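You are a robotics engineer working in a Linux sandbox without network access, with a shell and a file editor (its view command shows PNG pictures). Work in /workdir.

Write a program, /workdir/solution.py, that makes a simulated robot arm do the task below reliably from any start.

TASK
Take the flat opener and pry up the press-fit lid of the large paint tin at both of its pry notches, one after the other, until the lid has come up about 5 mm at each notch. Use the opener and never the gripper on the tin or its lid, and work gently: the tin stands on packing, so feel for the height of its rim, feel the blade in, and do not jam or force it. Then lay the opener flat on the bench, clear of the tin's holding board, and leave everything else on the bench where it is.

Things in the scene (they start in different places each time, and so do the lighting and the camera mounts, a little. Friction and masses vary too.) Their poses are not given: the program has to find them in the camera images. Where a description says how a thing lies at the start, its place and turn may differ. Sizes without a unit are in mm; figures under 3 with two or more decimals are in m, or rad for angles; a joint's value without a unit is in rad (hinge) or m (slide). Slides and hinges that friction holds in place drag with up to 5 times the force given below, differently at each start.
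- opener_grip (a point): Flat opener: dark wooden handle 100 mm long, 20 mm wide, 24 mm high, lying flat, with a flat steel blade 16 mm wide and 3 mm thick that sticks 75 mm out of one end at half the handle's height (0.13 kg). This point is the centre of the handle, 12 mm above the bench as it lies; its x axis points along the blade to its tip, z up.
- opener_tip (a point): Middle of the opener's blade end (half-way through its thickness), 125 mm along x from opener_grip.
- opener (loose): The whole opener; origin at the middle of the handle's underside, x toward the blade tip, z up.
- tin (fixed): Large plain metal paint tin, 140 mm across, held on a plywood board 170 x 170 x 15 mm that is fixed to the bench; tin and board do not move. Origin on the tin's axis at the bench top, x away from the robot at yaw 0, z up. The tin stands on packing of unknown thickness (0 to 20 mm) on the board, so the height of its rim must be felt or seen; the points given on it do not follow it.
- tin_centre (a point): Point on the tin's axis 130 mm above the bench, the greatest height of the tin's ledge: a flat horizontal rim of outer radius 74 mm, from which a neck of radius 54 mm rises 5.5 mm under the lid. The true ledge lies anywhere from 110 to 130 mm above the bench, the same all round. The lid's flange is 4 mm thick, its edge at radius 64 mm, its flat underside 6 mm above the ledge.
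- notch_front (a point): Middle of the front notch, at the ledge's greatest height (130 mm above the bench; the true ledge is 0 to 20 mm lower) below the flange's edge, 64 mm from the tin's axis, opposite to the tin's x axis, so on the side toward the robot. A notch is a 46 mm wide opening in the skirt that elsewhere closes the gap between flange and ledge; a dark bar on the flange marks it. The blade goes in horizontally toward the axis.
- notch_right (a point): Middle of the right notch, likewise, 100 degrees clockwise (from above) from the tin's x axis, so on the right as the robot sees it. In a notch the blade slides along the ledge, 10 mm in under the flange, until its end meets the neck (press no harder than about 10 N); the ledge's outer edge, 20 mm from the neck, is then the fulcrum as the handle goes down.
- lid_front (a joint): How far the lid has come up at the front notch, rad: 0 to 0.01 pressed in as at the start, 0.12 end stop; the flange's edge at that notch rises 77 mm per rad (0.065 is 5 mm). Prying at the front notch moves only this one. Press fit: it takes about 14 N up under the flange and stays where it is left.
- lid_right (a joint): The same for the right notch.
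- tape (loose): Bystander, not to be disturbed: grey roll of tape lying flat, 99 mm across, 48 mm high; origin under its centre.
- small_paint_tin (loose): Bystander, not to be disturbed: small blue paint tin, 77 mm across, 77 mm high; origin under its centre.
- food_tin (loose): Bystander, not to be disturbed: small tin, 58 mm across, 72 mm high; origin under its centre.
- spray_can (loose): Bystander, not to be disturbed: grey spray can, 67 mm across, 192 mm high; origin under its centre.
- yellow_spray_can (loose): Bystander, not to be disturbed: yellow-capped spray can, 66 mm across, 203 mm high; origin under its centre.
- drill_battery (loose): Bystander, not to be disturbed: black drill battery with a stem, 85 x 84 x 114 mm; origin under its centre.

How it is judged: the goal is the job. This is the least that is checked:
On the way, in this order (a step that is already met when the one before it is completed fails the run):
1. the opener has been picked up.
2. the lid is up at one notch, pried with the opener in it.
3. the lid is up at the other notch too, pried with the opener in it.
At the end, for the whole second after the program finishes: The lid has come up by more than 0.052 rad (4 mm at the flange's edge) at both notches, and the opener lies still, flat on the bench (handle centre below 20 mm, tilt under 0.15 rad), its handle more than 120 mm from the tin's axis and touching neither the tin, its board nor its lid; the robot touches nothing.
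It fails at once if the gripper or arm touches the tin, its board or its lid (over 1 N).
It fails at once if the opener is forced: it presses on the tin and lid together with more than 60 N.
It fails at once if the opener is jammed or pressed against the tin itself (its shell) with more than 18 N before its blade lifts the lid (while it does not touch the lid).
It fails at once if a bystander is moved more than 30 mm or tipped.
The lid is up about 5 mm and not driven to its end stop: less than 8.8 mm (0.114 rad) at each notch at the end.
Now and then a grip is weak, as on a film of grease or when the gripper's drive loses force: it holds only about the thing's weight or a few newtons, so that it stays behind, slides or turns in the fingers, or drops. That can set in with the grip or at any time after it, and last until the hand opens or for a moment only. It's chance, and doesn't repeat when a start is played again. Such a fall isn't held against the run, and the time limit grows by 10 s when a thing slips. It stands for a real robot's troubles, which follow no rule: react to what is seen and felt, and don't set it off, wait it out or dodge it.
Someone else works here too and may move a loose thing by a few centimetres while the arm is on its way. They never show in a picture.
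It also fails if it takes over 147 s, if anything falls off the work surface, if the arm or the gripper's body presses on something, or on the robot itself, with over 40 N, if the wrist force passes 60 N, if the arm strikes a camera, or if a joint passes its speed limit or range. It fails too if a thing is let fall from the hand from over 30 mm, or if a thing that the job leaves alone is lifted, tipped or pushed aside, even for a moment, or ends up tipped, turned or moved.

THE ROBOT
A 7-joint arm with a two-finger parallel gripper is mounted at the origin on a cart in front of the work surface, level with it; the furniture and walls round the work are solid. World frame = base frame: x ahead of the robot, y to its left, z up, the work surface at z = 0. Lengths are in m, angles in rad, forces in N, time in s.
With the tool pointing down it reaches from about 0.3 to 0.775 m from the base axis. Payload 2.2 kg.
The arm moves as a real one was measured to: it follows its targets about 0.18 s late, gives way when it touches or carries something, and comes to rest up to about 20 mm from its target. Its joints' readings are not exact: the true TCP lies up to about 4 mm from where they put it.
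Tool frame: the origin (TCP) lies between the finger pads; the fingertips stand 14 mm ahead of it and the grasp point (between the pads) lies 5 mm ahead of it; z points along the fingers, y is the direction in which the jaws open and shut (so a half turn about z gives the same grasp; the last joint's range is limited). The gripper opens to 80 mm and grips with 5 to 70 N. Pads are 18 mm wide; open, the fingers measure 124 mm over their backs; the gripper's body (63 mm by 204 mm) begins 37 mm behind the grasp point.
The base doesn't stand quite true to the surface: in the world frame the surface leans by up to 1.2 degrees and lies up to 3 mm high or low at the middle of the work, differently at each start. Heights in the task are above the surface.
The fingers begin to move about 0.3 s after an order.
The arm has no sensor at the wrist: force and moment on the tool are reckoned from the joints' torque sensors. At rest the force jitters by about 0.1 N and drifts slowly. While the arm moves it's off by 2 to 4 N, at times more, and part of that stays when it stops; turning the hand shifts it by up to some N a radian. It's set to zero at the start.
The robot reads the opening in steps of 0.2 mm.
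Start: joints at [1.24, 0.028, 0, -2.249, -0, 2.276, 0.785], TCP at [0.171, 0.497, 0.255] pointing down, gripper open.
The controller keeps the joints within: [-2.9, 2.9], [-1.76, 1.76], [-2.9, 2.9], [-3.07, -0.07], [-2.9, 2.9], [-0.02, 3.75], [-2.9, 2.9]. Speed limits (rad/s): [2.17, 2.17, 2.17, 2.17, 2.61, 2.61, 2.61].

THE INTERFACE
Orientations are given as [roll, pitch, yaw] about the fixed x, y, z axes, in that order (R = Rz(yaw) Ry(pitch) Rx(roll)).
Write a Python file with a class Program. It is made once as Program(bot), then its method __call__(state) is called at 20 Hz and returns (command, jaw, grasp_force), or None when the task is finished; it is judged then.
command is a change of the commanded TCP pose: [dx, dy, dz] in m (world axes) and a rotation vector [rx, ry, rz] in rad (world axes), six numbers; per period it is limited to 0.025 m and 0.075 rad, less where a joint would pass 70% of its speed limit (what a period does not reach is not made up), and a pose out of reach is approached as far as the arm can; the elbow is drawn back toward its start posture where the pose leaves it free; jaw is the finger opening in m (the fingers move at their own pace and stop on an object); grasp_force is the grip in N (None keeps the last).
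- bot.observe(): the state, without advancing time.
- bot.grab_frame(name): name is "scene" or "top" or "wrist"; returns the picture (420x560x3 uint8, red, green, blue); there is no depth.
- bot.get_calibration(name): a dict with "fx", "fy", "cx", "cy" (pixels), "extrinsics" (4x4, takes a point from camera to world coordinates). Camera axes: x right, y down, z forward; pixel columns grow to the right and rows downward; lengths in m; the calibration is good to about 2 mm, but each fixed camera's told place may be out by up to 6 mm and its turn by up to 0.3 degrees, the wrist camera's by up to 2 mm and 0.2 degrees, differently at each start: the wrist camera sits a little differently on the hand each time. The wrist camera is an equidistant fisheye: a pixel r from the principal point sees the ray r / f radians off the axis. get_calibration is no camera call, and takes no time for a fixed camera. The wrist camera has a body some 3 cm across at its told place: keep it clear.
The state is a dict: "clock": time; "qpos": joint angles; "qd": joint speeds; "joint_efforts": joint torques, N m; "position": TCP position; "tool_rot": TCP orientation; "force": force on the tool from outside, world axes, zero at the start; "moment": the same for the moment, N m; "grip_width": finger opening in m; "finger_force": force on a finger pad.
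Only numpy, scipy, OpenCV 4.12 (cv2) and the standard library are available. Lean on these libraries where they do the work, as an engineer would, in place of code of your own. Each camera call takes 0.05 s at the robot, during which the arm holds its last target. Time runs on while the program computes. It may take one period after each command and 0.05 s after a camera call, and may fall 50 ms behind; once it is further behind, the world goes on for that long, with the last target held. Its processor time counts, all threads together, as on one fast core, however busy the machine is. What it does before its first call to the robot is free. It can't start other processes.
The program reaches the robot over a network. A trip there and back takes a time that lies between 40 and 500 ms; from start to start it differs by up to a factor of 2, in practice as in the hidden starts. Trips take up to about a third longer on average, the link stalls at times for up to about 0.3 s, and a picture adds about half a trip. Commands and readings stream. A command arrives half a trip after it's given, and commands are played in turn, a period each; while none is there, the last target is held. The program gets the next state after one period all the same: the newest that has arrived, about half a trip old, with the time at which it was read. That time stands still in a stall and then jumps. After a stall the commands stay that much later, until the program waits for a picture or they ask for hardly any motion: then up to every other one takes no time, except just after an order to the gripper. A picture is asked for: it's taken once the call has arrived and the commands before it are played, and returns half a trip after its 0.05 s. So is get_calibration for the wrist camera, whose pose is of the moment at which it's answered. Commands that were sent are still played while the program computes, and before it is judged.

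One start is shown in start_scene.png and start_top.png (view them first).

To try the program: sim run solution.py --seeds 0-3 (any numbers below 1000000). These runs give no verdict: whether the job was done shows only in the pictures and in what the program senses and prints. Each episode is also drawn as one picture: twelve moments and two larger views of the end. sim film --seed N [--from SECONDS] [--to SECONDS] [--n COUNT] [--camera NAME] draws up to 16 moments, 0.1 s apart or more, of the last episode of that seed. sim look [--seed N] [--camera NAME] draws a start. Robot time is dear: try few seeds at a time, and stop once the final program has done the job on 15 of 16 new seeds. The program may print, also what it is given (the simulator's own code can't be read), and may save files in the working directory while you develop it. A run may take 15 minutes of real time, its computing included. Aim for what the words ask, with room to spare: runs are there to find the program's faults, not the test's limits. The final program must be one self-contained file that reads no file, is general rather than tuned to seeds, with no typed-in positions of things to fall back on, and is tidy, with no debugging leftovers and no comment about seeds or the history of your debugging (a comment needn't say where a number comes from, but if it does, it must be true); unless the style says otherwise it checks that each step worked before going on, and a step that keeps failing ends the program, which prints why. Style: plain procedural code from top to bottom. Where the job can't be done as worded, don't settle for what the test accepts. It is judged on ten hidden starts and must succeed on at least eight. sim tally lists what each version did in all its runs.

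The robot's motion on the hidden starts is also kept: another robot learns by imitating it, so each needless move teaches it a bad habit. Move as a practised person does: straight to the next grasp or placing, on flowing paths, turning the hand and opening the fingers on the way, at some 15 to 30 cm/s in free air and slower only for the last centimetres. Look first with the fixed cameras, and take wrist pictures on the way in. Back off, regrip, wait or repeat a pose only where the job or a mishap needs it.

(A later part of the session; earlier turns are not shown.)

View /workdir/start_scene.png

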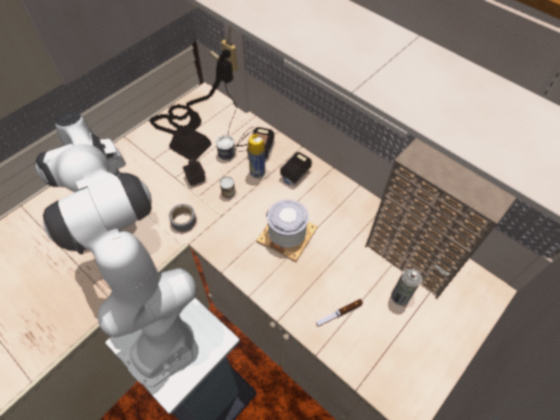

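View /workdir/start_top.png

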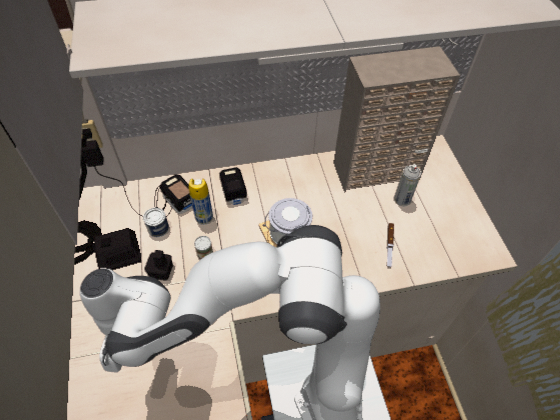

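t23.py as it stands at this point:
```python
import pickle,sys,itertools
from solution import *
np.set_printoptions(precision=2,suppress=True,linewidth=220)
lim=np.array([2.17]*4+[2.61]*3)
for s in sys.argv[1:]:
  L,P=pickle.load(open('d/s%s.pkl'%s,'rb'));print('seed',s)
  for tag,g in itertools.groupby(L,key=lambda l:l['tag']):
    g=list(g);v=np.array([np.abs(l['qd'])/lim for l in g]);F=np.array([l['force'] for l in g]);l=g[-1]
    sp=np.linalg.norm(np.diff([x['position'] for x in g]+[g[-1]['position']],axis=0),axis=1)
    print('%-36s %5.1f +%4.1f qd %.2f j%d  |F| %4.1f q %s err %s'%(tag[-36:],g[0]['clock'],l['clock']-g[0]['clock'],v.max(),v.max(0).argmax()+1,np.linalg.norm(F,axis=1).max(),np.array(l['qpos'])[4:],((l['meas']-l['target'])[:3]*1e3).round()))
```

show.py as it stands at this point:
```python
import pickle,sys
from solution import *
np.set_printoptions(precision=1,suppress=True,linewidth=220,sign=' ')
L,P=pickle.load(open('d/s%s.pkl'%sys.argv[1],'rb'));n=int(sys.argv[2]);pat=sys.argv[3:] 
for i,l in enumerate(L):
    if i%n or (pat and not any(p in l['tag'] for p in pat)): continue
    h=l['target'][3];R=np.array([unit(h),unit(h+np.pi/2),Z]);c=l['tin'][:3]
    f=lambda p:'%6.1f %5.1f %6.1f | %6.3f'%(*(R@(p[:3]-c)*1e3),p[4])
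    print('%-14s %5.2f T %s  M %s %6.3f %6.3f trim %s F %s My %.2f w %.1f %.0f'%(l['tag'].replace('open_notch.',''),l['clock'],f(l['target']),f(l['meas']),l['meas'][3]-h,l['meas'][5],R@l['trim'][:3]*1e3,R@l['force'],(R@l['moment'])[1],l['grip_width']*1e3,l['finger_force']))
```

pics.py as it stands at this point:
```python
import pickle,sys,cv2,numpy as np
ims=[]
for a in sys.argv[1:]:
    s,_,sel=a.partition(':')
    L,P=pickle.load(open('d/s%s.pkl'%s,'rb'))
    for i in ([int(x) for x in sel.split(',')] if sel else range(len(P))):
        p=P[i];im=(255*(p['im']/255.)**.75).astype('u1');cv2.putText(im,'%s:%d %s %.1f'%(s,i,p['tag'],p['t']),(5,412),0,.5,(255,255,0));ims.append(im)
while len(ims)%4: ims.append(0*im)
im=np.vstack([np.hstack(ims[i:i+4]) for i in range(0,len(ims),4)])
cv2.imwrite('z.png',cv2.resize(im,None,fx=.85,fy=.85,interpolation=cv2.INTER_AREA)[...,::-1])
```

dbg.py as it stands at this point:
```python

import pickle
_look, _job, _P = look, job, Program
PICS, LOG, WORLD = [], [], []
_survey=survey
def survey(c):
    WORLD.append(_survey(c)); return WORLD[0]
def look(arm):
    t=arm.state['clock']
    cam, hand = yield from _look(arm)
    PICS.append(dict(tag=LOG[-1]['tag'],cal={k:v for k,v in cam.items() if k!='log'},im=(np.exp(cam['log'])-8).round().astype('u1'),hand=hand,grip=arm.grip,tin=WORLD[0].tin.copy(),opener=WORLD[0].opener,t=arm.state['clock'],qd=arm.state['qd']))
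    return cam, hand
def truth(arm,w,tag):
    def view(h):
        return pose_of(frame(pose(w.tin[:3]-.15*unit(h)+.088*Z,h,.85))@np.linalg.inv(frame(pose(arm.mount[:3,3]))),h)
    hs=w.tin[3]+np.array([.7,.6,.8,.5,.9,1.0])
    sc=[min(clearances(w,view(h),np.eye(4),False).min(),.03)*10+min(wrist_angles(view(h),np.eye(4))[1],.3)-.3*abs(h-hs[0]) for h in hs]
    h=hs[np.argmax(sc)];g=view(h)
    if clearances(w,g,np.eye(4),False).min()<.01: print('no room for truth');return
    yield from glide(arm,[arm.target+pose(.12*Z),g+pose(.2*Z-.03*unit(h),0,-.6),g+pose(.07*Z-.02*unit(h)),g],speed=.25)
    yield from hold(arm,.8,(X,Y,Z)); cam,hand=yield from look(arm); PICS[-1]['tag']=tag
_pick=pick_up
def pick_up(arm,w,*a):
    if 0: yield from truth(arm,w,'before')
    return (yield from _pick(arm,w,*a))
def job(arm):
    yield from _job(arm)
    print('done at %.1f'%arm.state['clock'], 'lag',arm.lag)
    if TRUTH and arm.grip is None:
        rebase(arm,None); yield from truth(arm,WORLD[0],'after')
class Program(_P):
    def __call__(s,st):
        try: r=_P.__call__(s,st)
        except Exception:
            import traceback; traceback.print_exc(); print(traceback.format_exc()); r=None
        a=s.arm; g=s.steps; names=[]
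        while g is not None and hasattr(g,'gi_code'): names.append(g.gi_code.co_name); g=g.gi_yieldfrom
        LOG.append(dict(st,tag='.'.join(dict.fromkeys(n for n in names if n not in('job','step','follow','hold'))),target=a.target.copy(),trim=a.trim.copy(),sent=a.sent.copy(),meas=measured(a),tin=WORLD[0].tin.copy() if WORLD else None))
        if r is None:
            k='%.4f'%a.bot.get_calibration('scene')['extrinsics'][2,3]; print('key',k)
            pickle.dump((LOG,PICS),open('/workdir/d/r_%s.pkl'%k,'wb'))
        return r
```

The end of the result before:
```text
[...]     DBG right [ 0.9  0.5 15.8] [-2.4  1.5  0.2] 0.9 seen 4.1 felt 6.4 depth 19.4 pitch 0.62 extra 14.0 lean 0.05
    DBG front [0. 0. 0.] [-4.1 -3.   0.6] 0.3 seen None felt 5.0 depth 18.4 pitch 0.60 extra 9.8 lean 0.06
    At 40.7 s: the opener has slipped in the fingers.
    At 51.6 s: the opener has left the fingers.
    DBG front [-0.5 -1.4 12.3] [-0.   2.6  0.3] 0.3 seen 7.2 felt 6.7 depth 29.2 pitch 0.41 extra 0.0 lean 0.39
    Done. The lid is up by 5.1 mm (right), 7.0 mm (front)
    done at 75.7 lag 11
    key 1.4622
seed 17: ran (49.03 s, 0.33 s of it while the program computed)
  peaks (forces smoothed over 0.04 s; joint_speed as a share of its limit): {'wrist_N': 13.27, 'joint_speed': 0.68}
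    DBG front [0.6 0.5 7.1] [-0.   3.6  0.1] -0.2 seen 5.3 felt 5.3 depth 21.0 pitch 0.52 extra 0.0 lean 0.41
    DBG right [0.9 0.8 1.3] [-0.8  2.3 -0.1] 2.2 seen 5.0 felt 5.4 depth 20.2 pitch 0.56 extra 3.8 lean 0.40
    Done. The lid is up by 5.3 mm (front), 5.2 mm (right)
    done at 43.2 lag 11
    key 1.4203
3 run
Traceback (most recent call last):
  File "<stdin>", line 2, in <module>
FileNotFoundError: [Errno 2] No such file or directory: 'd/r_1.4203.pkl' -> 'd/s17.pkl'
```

```bash
cd /workdir && sed -i "s/'%.4f'%a.bot/'%.8f'%a.bot/" dbg.py; python3 t23.py 6; python3 show.py 6 4 pry withdraw | tail -62; python3 pics.py 6 3; grep picture last.txt
```

View /workdir/z.png

```text
seed 6
look_for_opener.travel.glide           0.0 + 5.1 qd 0.45 j7  |F|  5.7 q [ 0.18  2.54 -1.66] err [-8. 22. 39.]
look_for_opener.look                   5.2 + 0.3 qd 0.25 j2  |F|  6.5 q [ 0.25  2.6  -1.76] err [-6.  3.  6.]
pick_up.glide                          5.5 + 1.5 qd 0.20 j6  |F|  5.6 q [ 0.25  2.77 -1.76] err [-1.  1. 55.]
pick_up                                6.9 + 1.5 qd 0.21 j2  |F|  5.9 q [ 0.21  2.89 -1.69] err [ 3.  1. -0.]
pen_notch.look_at_notch.travel.glide   8.5 + 1.6 qd 0.30 j6  |F|  7.4 q [ 0.06  2.37 -1.18] err [-17. -18.  33.]
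open_notch.look_at_notch.look         10.1 + 0.3 qd 0.20 j7  |F|  3.9 q [ 0.06  2.4  -1.1 ] err [-3.  5.  9.]
open_notch.insert.glide               10.4 + 1.1 qd 0.09 j2  |F|  4.3 q [ 0.06  2.43 -1.1 ] err [-1. 20. 14.]
open_notch.insert.feel                11.6 + 4.6 qd 0.16 j5  |F|  6.6 q [-0.08  2.54 -0.98] err [ 2. -9.  7.]
open_notch.pry                        16.2 + 3.3 qd 0.13 j5  |F| 11.1 q [ 0.46  2.28 -1.51] err [ -5. -25.  -1.]
open_notch.pry.look                   19.6 + 0.3 qd 0.03 j1  |F| 12.4 q [ 0.48  2.26 -1.53] err [ -5. -25.  -0.]
open_notch.pry                        20.0 + 1.3 qd 0.02 j1  |F| 15.3 q [ 0.5   2.25 -1.55] err [ -5. -30.  -1.]
open_notch.pry.look                   21.3 + 0.2 qd 0.02 j1  |F| 16.0 q [ 0.51  2.25 -1.56] err [ -5. -30.  -1.]
open_notch.withdraw.glide             21.6 + 2.1 qd 0.15 j5  |F| 16.8 q [ 0.25  2.39 -1.35] err [ 0.  9. -1.]
pen_notch.look_at_notch.travel.glide  23.8 + 1.9 qd 0.52 j7  |F|  5.2 q [0.03 2.54 0.27] err [  5. -15.   9.]
open_notch.look_at_notch.look         25.8 + 0.2 qd 0.34 j7  |F|  5.9 q [0.03 2.56 0.47] err [-1.  4.  5.]
open_notch.insert.glide               26.0 + 1.1 qd 0.12 j7  |F|  5.9 q [0.03 2.58 0.51] err [10.  7. 19.]
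open_notch.insert.feel                27.2 + 3.3 qd 0.11 j6  |F| 13.1 q [-0.04  2.57  0.55] err [-5.  1.  6.]
open_notch.pry                        30.5 + 4.5 qd 0.70 j5  |F| 19.2 q [ 2.36  2.96 -1.68] err [-23.  -8.  -5.]
open_notch.pry.look                   35.0 + 0.2 qd 0.08 j3  |F| 18.6 q [ 2.38  2.94 -1.71] err [-22.  -8.  -7.]
open_notch.withdraw.glide             35.3 + 5.3 qd 0.69 j7  |F| 18.2 q [0.32 3.03 0.23] err [ 4. -1. -1.]
lay_down.travel.glide                 40.7 + 1.1 qd 0.24 j5  |F|  6.7 q [-0.01  2.72  0.37] err [-66.  97.  52.]
lay_down.feel                         41.9 + 2.8 qd 0.34 j4  |F|  6.6 q [0.01 2.8  0.21] err [-3.  1. 15.]
lay_down.let_go                       44.7 + 0.8 qd 0.01 j6  |F| 11.4 q [0.01 2.81 0.21] err [-2.  1.  1.]
lay_down.let_go.glide                 45.5 + 0.9 qd 0.13 j2  |F|  5.4 q [-0.    2.79  0.22] err [  2.   1. -83.]
lay_down.look                         46.5 + 0.2 qd 0.26 j2  |F|  5.8 q [0.   2.68 0.21] err [  6.  -2. -25.]
pick_up.glide                         46.7 + 2.1 qd 0.21 j2  |F|  7.0 q [-0.15  2.41  0.36] err [-4.  6. 72.]
pick_up                               48.9 + 1.7 qd 0.25 j2  |F|  4.9 q [-0.2   2.35  0.44] err [ 2. -0. -2.]
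pen_notch.look_at_notch.travel.glide  50.7 + 0.9 qd 0.19 j2  |F|  6.8 q [-0.21  2.33  0.44] err [  52.  -98. -128.]
search.travel.glide                   51.6 + 1.2 qd 0.44 j2  |F|  6.5 q [-0.07  2.29  0.33] err [-19.  34. -22.]
search.look                           52.9 + 0.2 qd 0.18 j4  |F|  3.1 q [-0.03  2.27  0.26] err [-4.  4. 10.]
look_for_opener.travel.glide          53.2 + 1.8 qd 0.28 j6  |F|  7.1 q [0.01 2.56 0.18] err [-2.  1. 48.]
look_for_opener.look                  55.0 + 0.3 qd 0.24 j2  |F|  5.9 q [0.03 2.66 0.16] err [-4. -1.  6.]
pick_up.glide                         55.3 + 1.9 qd 0.23 j2  |F|  5.9 q [-0.18  2.34  0.38] err [-1.  5. 51.]
pick_up                               57.3 + 1.4 qd 0.24 j2  |F|  4.9 q [-0.21  2.34  0.42] err [ 3.  0. -1.]
pen_notch.look_at_notch.travel.glide  58.7 + 1.6 qd 0.43 j2  |F|  8.0 q [-0.04  2.47  0.47] err [  5. -34.  -1.]
open_notch.look_at_notch.look         60.4 + 0.2 qd 0.14 j4  |F|  6.5 q [-0.    2.53  0.52] err [0. 0. 5.]
open_notch.insert.glide               60.7 + 1.7 qd 0.19 j6  |F|  6.8 q [-0.06  2.26  0.57] err [-5. -1. 28.]
open_notch.insert.feel                62.5 + 3.2 qd 0.18 j6  |F|  6.4 q [-0.11  2.14  0.63] err [-2.  2.  6.]
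open_notch.pry                        65.7 + 2.0 qd 0.18 j6  |F|  8.6 q [-0.04  2.62  0.57] err [-4. -4.  4.]
open_notch.pry.look                   67.8 + 0.3 qd 0.15 j6  |F|  8.5 q [0.   2.73 0.53] err [-5. -4.  6.]
open_notch.withdraw.glide             68.1 + 1.6 qd 0.25 j6  |F|  8.2 q [-0.05  2.54  0.56] err [13.  3.  2.]
lay_down.travel.glide                 69.7 + 1.4 qd 0.35 j4  |F|  5.7 q [-0.19  2.26  0.4 ] err [-24.  25.  70.]
lay_down.feel                         71.1 + 1.7 qd 0.32 j2  |F|  6.2 q [-0.19  2.35  0.39] err [-2.  2. 10.]
lay_down.let_go                       72.9 + 0.7 qd 0.00 j2  |F|  7.0 q [-0.19  2.35  0.39] err [-2.  2.  1.]
lay_down.let_go.glide                 73.7 + 1.2 qd 0.29 j2  |F|  7.9 q [-0.07  2.51  0.25] err [  6.  -5. -15.]
lay_down.look                         74.8 + 0.3 qd 0.20 j4  |F|  7.2 q [0.02 2.61 0.16] err [ 0. -2.  0.]
truth.glide                           75.2 + 3.0 qd 0.59 j7  |F|  7.8 q [ 1.32  2.34 -1.64] err [-20.  -1.  51.]
truth                                 78.2 + 0.7 qd 0.31 j2  |F|  6.3 q [ 1.46  2.3  -1.78] err [-1.  3.  1.]
truth.look                            79.0 + 0.2 qd 0.06 j1  |F|  5.4 q [ 1.46  2.3  -1.79] err [-1.  2.  1.]
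                                      79.3 + 0.0 qd 0.06 j1  |F|  5.1 q [ 1.46  2.3  -1.79] err [-1.  0.  2.]
pry            31.21 T  -51.9   1.3   -1.4 |  0.129  M  -53.6   1.2    0.0 | -0.018  0.001 -0.002 trim [ 4.8 -3.3  2.5] F [-8.4 -3.5  7.3] My 1.20 w 19.5 70
pry            31.40 T  -50.9   1.3   -0.3 |  0.181  M  -53.6   1.2    1.0 |  0.021 -0.003 -0.004 trim [ 4.8 -3.3  2.5] F [-6.3 -3.1  6.4] My 0.91 w 19.5 70
pry            31.61 T  -49.3   1.3    0.9 |  0.233  M  -53.5   0.1    2.6 |  0.079 -0.005 -0.002 trim [ 4.8 -3.3  2.5] F [-4.4 -3.1  3.8] My 0.67 w 19.5 70
pry            31.81 T  -47.6   1.3    2.1 |  0.285  M  -53.7  -1.8    5.0 |  0.136 -0.011  0.001 trim [ 4.8 -3.3  2.5] F [-1.3 -3.9 -1.2] My 0.43 w 19.5 70
pry            31.98 T  -45.8   1.3    3.4 |  0.337  M  -53.6  -2.1    5.2 |  0.181 -0.013  0.005 trim [ 4.8 -3.3  2.5] F [-3.4 -2.8  1.7] My 0.75 w 19.5 70
pry            32.19 T  -44.1   1.3    4.6 |  0.388  M  -53.4  -2.0    5.8 |  0.234 -0.012  0.010 trim [ 4.8 -3.3  2.5] F [-6.5 -2.5  6.9] My 1.39 w 19.5 70
pry            32.39 T  -42.5   1.3    5.6 |  0.427  M  -53.6  -1.7    7.3 |  0.290 -0.017  0.009 trim [ 4.8 -3.3  2.5] F [-2.8 -5.   6. ] My 0.94 w 19.5 70
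pry            32.60 T  -41.3   1.3    6.3 |  0.457  M  -54.6  -1.4    8.5 |  0.342 -0.014 -0.006 trim [ 4.8 -3.3  2.5] F [-1.8 -4.9  5.2] My 0.91 w 19.5 70
pry            32.80 T  -40.3   1.3    6.9 |  0.484  M  -55.6  -1.6    9.0 |  0.377 -0.007 -0.014 trim [ 4.8 -3.3  2.5] F [-1.1 -4.5  5.1] My 0.85 w 19.5 70
pry            33.00 T  -39.5   1.3    7.5 |  0.509  M  -55.7  -2.3    8.4 |  0.403 -0.002 -0.014 trim [ 4.8 -3.3  2.5] F [-7.  -3.5  7.3] My 1.43 w 19.5 70
pry            33.17 T  -39.2   1.3    7.9 |  0.529  M  -55.7  -3.2    7.8 |  0.418  0.002 -0.018 trim [ 4.8 -3.3  2.5] F [-10.3  -1.6   9. ] My 1.57 w 19.5 70
pry            33.41 T  -39.1   1.3    8.2 |  0.547  M  -56.2  -3.5    7.9 |  0.439 -0.003 -0.019 trim [ 4.8 -3.3  2.5] F [-11.3  -3.4  10. ] My 1.82 w 19.5 70
pry            33.58 T  -38.7   1.3    8.4 |  0.562  M  -56.4  -3.6    7.8 |  0.453 -0.004 -0.016 trim [ 4.8 -3.3  2.5] F [-10.6  -5.5  10.5] My 1.59 w 19.5 70
pry            33.78 T  -38.2   1.3    8.7 |  0.576  M  -56.6  -4.0    7.7 |  0.471 -0.007 -0.010 trim [ 4.8 -3.3  2.5] F [-13.5  -4.2  12.6] My 1.97 w 19.5 70
pry            33.99 T  -37.5   1.3    8.9 |  0.588  M  -57.0  -4.1    8.0 |  0.491 -0.009 -0.004 trim [ 4.8 -3.3  2.5] F [-13.6  -4.   12.4] My 2.13 w 19.5 70
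pry            34.20 T  -36.6   1.3    9.0 |  0.599  M  -57.2  -4.6    7.9 |  0.509 -0.010 -0.001 trim [ 4.8 -3.3  2.5] F [-12.7  -4.1  11.1] My 1.97 w 19.5 70
pry            34.39 T  -35.6   1.3    9.2 |  0.608  M  -57.0  -4.7    7.3 |  0.525 -0.009  0.002 trim [ 4.8 -3.3  2.5] F [-12.2  -4.1  11.2] My 1.80 w 19.5 70
pry            34.61 T  -34.5   1.3    9.3 |  0.617  M  -56.6  -4.7    6.3 |  0.541 -0.008  0.003 trim [ 4.8 -3.3  2.5] F [-13.   -3.6  10.1] My 1.97 w 19.5 70
pry            34.81 T  -33.2   1.3    9.4 |  0.625  M  -56.1  -4.6    5.3 |  0.554 -0.006  0.004 trim [ 4.8 -3.3  2.5] F [-14.9  -4.    9.4] My 2.26 w 19.5 70
pry            35.01 T  -31.8   1.3    9.6 |  0.633  M  -55.5  -4.5    4.2 |  0.566 -0.004  0.004 trim [ 4.8 -3.3  2.5] F [-15.7  -4.3   8.8] My 2.36 w 19.5 70
pry.look       35.21 T  -31.8   1.3    9.6 |  0.633  M  -54.8  -4.4    3.2 |  0.577 -0.003  0.004 trim [ 4.  -2.8  2.5] F [-15.7  -3.5   8. ] My 2.44 w 19.5 70
withdraw.glide 35.98 T  -36.1   1.1   10.1 |  0.630  M  -53.5  -4.1    1.6 |  0.596  0.003 -0.001 trim [ 3.4 -2.4  2.5] F [-15.2  -4.    3.7] My 2.74 w 19.5 70
withdraw.glide 36.20 T  -50.0   0.5   10.3 |  0.575  M  -53.6  -4.1    1.6 |  0.596  0.003 -0.001 trim [ 2.9 -2.   2.5] F [-15.2  -3.9   3.7] My 2.76 w 19.5 70
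withdraw.glide 36.40 T  -55.6   0.3    9.5 |  0.522  M  -53.7  -4.2    1.6 |  0.595  0.004 -0.001 trim [ 2.5 -1.7  2.5] F [-13.1  -3.6   4.6] My 2.32 w 19.5 70
withdraw.glide 36.61 T  -61.5   0.1    8.0 |  0.437  M  -55.2  -4.6    2.4 |  0.586  0.007 -0.001 trim [ 2.1 -1.5  2.5] F [-1.8 -2.7 -0.6] My 1.21 w 19.5 70
withdraw.glide 36.81 T  -64.1   0.1    7.1 |  0.387  M  -55.5  -4.4    2.5 |  0.564  0.005  0.004 trim [ 1.8 -1.2  2.5] F [ 1.9 -4.6 -2.2] My 0.87 w 19.5 70
withdraw.glide 37.02 T  -65.3   0.1    6.7 |  0.364  M  -55.6  -4.4    2.3 |  0.542  0.008  0.005 trim [ 1.5 -1.   2.5] F [ 3.7 -4.2 -2.2] My 0.41 w 19.5 70
withdraw.glide 37.17 T  -66.0   0.0    6.4 |  0.347  M  -56.9  -3.5    2.0 |  0.485  0.012  0.006 trim [ 1.3 -0.9  2.5] F [ 2.5 -4.2 -1.6] My 0.31 w 19.5 70
withdraw.glide 37.42 T  -66.6   0.0    6.2 |  0.334  M  -58.4  -1.9    3.0 |  0.403  0.012  0.007 trim [ 1.1 -0.8  2.5] F [ 2.9 -5.9 -2.7] My 0.06 w 19.5 70
withdraw.glide 37.62 T  -67.1   0.0    6.0 |  0.323  M  -61.7  -0.8    3.1 |  0.366  0.009  0.008 trim [ 0.9 -0.6  2.5] F [ 1.7 -4.8 -1.2] My 0.26 w 19.5 70
withdraw.glide 37.79 T  -67.4   0.0    5.9 |  0.315  M  -64.2  -1.3    3.0 |  0.345  0.008  0.009 trim [ 0.8 -0.5  2.5] F [ 1.8 -5.4 -1.8] My 0.19 w 19.5 70
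withdraw.glide 38.01 T  -67.7   0.0    5.8 |  0.309  M  -65.9  -1.4    3.0 |  0.326  0.008  0.005 trim [ 0.7 -0.5  2.5] F [ 2.8 -5.3 -1.5] My -0.02 w 19.5 70
withdraw.glide 38.21 T  -67.9   0.0    5.7 |  0.304  M  -66.9  -0.7    2.9 |  0.312  0.009 -0.001 trim [ 0.6 -0.4  2.5] F [ 2.7 -5.4 -2.6] My -0.08 w 19.5 70
withdraw.glide 38.42 T  -68.1   0.0    5.6 |  0.300  M  -68.0   0.3    2.8 |  0.301  0.009 -0.004 trim [ 0.5 -0.3  2.5] F [ 2.6 -5.8 -1.7] My -0.02 w 19.5 70
withdraw.glide 38.61 T  -68.2   0.0    5.5 |  0.296  M  -68.9   0.0    3.1 |  0.296  0.008 -0.006 trim [ 0.4 -0.3  2.5] F [ 2.1 -5.1 -1.3] My 0.07 w 19.5 70
withdraw.glide 38.81 T  -68.4   0.0    5.5 |  0.292  M  -69.4  -0.4    3.4 |  0.293  0.008 -0.007 trim [ 0.3 -0.2  2.5] F [ 2.3 -5.2 -1.5] My 0.01 w 19.5 70
withdraw.glide 38.98 T  -68.6   0.0    5.4 |  0.287  M  -69.5  -0.5    3.5 |  0.291  0.007 -0.008 trim [ 0.3 -0.2  2.5] F [ 2.1 -4.9 -1.2] My 0.10 w 19.5 70
withdraw.glide 39.20 T  -68.8   0.0    5.4 |  0.283  M  -69.6  -0.5    3.5 |  0.288  0.007 -0.010 trim [ 0.3 -0.2  2.5] F [ 1.7 -4.9 -1.5] My 0.11 w 19.5 70
withdraw.glide 39.40 T  -69.0   0.0    5.3 |  0.277  M  -69.8  -0.6    3.7 |  0.285  0.007 -0.012 trim [ 0.2 -0.1  2.5] F [ 1.5 -4.7 -1.6] My 0.14 w 19.5 70
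withdraw.glide 39.61 T  -69.3   0.0    5.1 |  0.269  M  -69.9  -0.6    3.8 |  0.283  0.007 -0.013 trim [ 0.2 -0.1  2.5] F [ 0.7 -5.  -1.4] My 0.29 w 19.5 70
withdraw.glide 39.81 T  -69.8   0.0    5.0 |  0.258  M  -70.1  -0.5    3.7 |  0.279  0.007 -0.012 trim [ 0.2 -0.1  2.5] F [ 0.8 -5.1 -1.5] My 0.25 w 19.5 70
withdraw.glide 40.02 T  -70.6   0.0    4.7 |  0.238  M  -70.3  -0.3    3.6 |  0.274  0.007 -0.011 trim [ 0.1 -0.1  2.5] F [ 0.9 -5.3 -1.6] My 0.21 w 19.5 70
withdraw.glide 40.18 T  -72.1   0.0    4.2 |  0.200  M  -70.4  -0.1    3.6 |  0.269  0.007 -0.010 trim [ 0.1 -0.1  2.5] F [ 0.8 -5.1 -1.3] My 0.24 w 19.5 70
withdraw.glide 40.41 T  -74.9   0.0    3.5 |  0.131  M  -70.7   0.2    3.3 |  0.259  0.007 -0.009 trim [ 0.1 -0.1  2.5] F [ 0.5 -4.7 -1.5] My 0.27 w 19.5 70
withdraw.glide 40.61 T  -76.1   0.0    3.3 |  0.102  M  -71.6  -0.7    2.8 |  0.245  0.006 -0.006 trim [ 0.1 -0.1  2.5] F [ 1.  -3.9 -1.1] My 0.20 w 19.5 70
pry            65.81 T  -51.9   1.0   -4.0 | -0.024  M  -53.6   2.2    1.1 | -0.024  0.004 -0.002 trim [ 2.4 -3.1  3.6] F [-3.9 -4.9  1.1] My -0.42 w 19.5 70
pry            66.00 T  -51.8   1.8   -2.8 |  0.012  M  -53.6   2.1    1.0 | -0.028  0.004 -0.002 trim [ 2.4 -3.1  3.6] F [-5.2 -4.5  1.4] My -0.22 w 19.5 70
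pry            66.19 T  -51.8   2.1   -1.6 |  0.064  M  -53.6   2.0    0.9 | -0.033  0.004 -0.002 trim [ 2.4 -3.1  3.6] F [-6.4 -4.2  1.3] My -0.11 w 19.5 70
pry            66.40 T  -52.0   2.1   -0.6 |  0.116  M  -53.5   1.9    0.9 | -0.032  0.004 -0.002 trim [ 2.4 -3.1  3.6] F [-7.2 -4.1  1.8] My 0.10 w 19.5 70
pry            66.61 T  -51.2   2.2    0.5 |  0.168  M  -53.5   1.2    1.5 |  0.002  0.001 -0.005 trim [ 2.4 -3.1  3.6] F [-5.5 -3.7  3.2] My 0.19 w 19.5 70
pry            66.80 T  -49.7   2.2    1.7 |  0.220  M  -53.5   0.1    2.5 |  0.054 -0.004 -0.005 trim [ 2.4 -3.1  3.6] F [-4.7 -2.9  3.2] My 0.12 w 19.5 70
pry            67.01 T  -48.0   2.2    3.0 |  0.272  M  -53.4  -0.1    3.5 |  0.111 -0.007 -0.004 trim [ 2.4 -3.1  3.6] F [-2.9 -2.7  3.4] My 0.02 w 19.5 70
pry            67.17 T  -46.2   2.2    4.2 |  0.324  M  -53.4  -0.1    4.4 |  0.156 -0.008 -0.003 trim [ 2.4 -3.1  3.6] F [-3.4 -3.4  4.7] My 0.30 w 19.5 70
pry            67.40 T  -44.5   2.2    5.5 |  0.376  M  -53.3  -0.3    5.5 |  0.214 -0.009 -0.001 trim [ 2.4 -3.1  3.6] F [-3.1 -3.1  4.9] My 0.32 w 19.5 70
pry            67.61 T  -42.9   2.2    6.3 |  0.410  M  -49.5  -1.2    8.7 |  0.278 -0.010 -0.001 trim [ 2.4 -3.1  3.6] F [ 0.5 -2.9  0.7] My -0.43 w 19.5 70
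pry.look       67.78 T  -42.1   2.2    6.5 |  0.415  M  -46.7  -1.3   11.1 |  0.327 -0.011 -0.001 trim [ 2.3 -3.   3.6] F [-0.4 -2.9  2.1] My -0.00 w 19.5 70
pry.look       68.01 T  -42.1   2.2    6.5 |  0.415  M  -47.1  -0.9   12.3 |  0.379 -0.009  0.002 trim [ 1.9 -2.5  3.6] F [-2.8 -0.6  8.1] My 0.76 w 19.5 70
withdraw.glide 68.76 T  -48.1   1.0    8.5 |  0.394  M  -47.8  -0.7   13.2 |  0.407 -0.006 -0.001 trim [ 1.6 -2.2  3.6] F [-2.  -1.2  6.7] My 0.76 w 19.5 70
withdraw.glide 68.97 T  -57.2   0.3    7.4 |  0.313  M  -47.8  -0.7   13.2 |  0.407 -0.006 -0.001 trim [ 1.4 -1.8  3.6] F [-2.  -1.2  6.7] My 0.77 w 19.5 70
withdraw.glide 69.11 T  -64.9   0.0    5.5 |  0.227  M  -47.9  -0.7   13.1 |  0.407 -0.006 -0.001 trim [ 1.2 -1.6  3.6] F [-1.8 -1.5  6.4] My 0.70 w 19.5 70
withdraw.glide 69.30 T  -72.1   0.0    3.9 |  0.144  M  -51.1  -0.0   11.2 |  0.391 -0.003  0.002 trim [ 1.  -1.3  3.6] F [ 2.  -3.8  2. ] My -0.43 w 19.5 70
withdraw.glide 69.54 T  -75.6   0.0    3.4 |  0.106  M  -59.8   2.1    6.5 |  0.291  0.002  0.007 trim [ 0.8 -1.1  3.6] F [ 2.4 -3.  -1.9] My -0.65 w 19.5 70
seed 3 drawn, picture: /workdir/pics/film_47_3.png
seed 6 drawn, picture: /workdir/pics/film_47_6.png
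seed 17 drawn, picture: /workdir/pics/film_47_17.png
```

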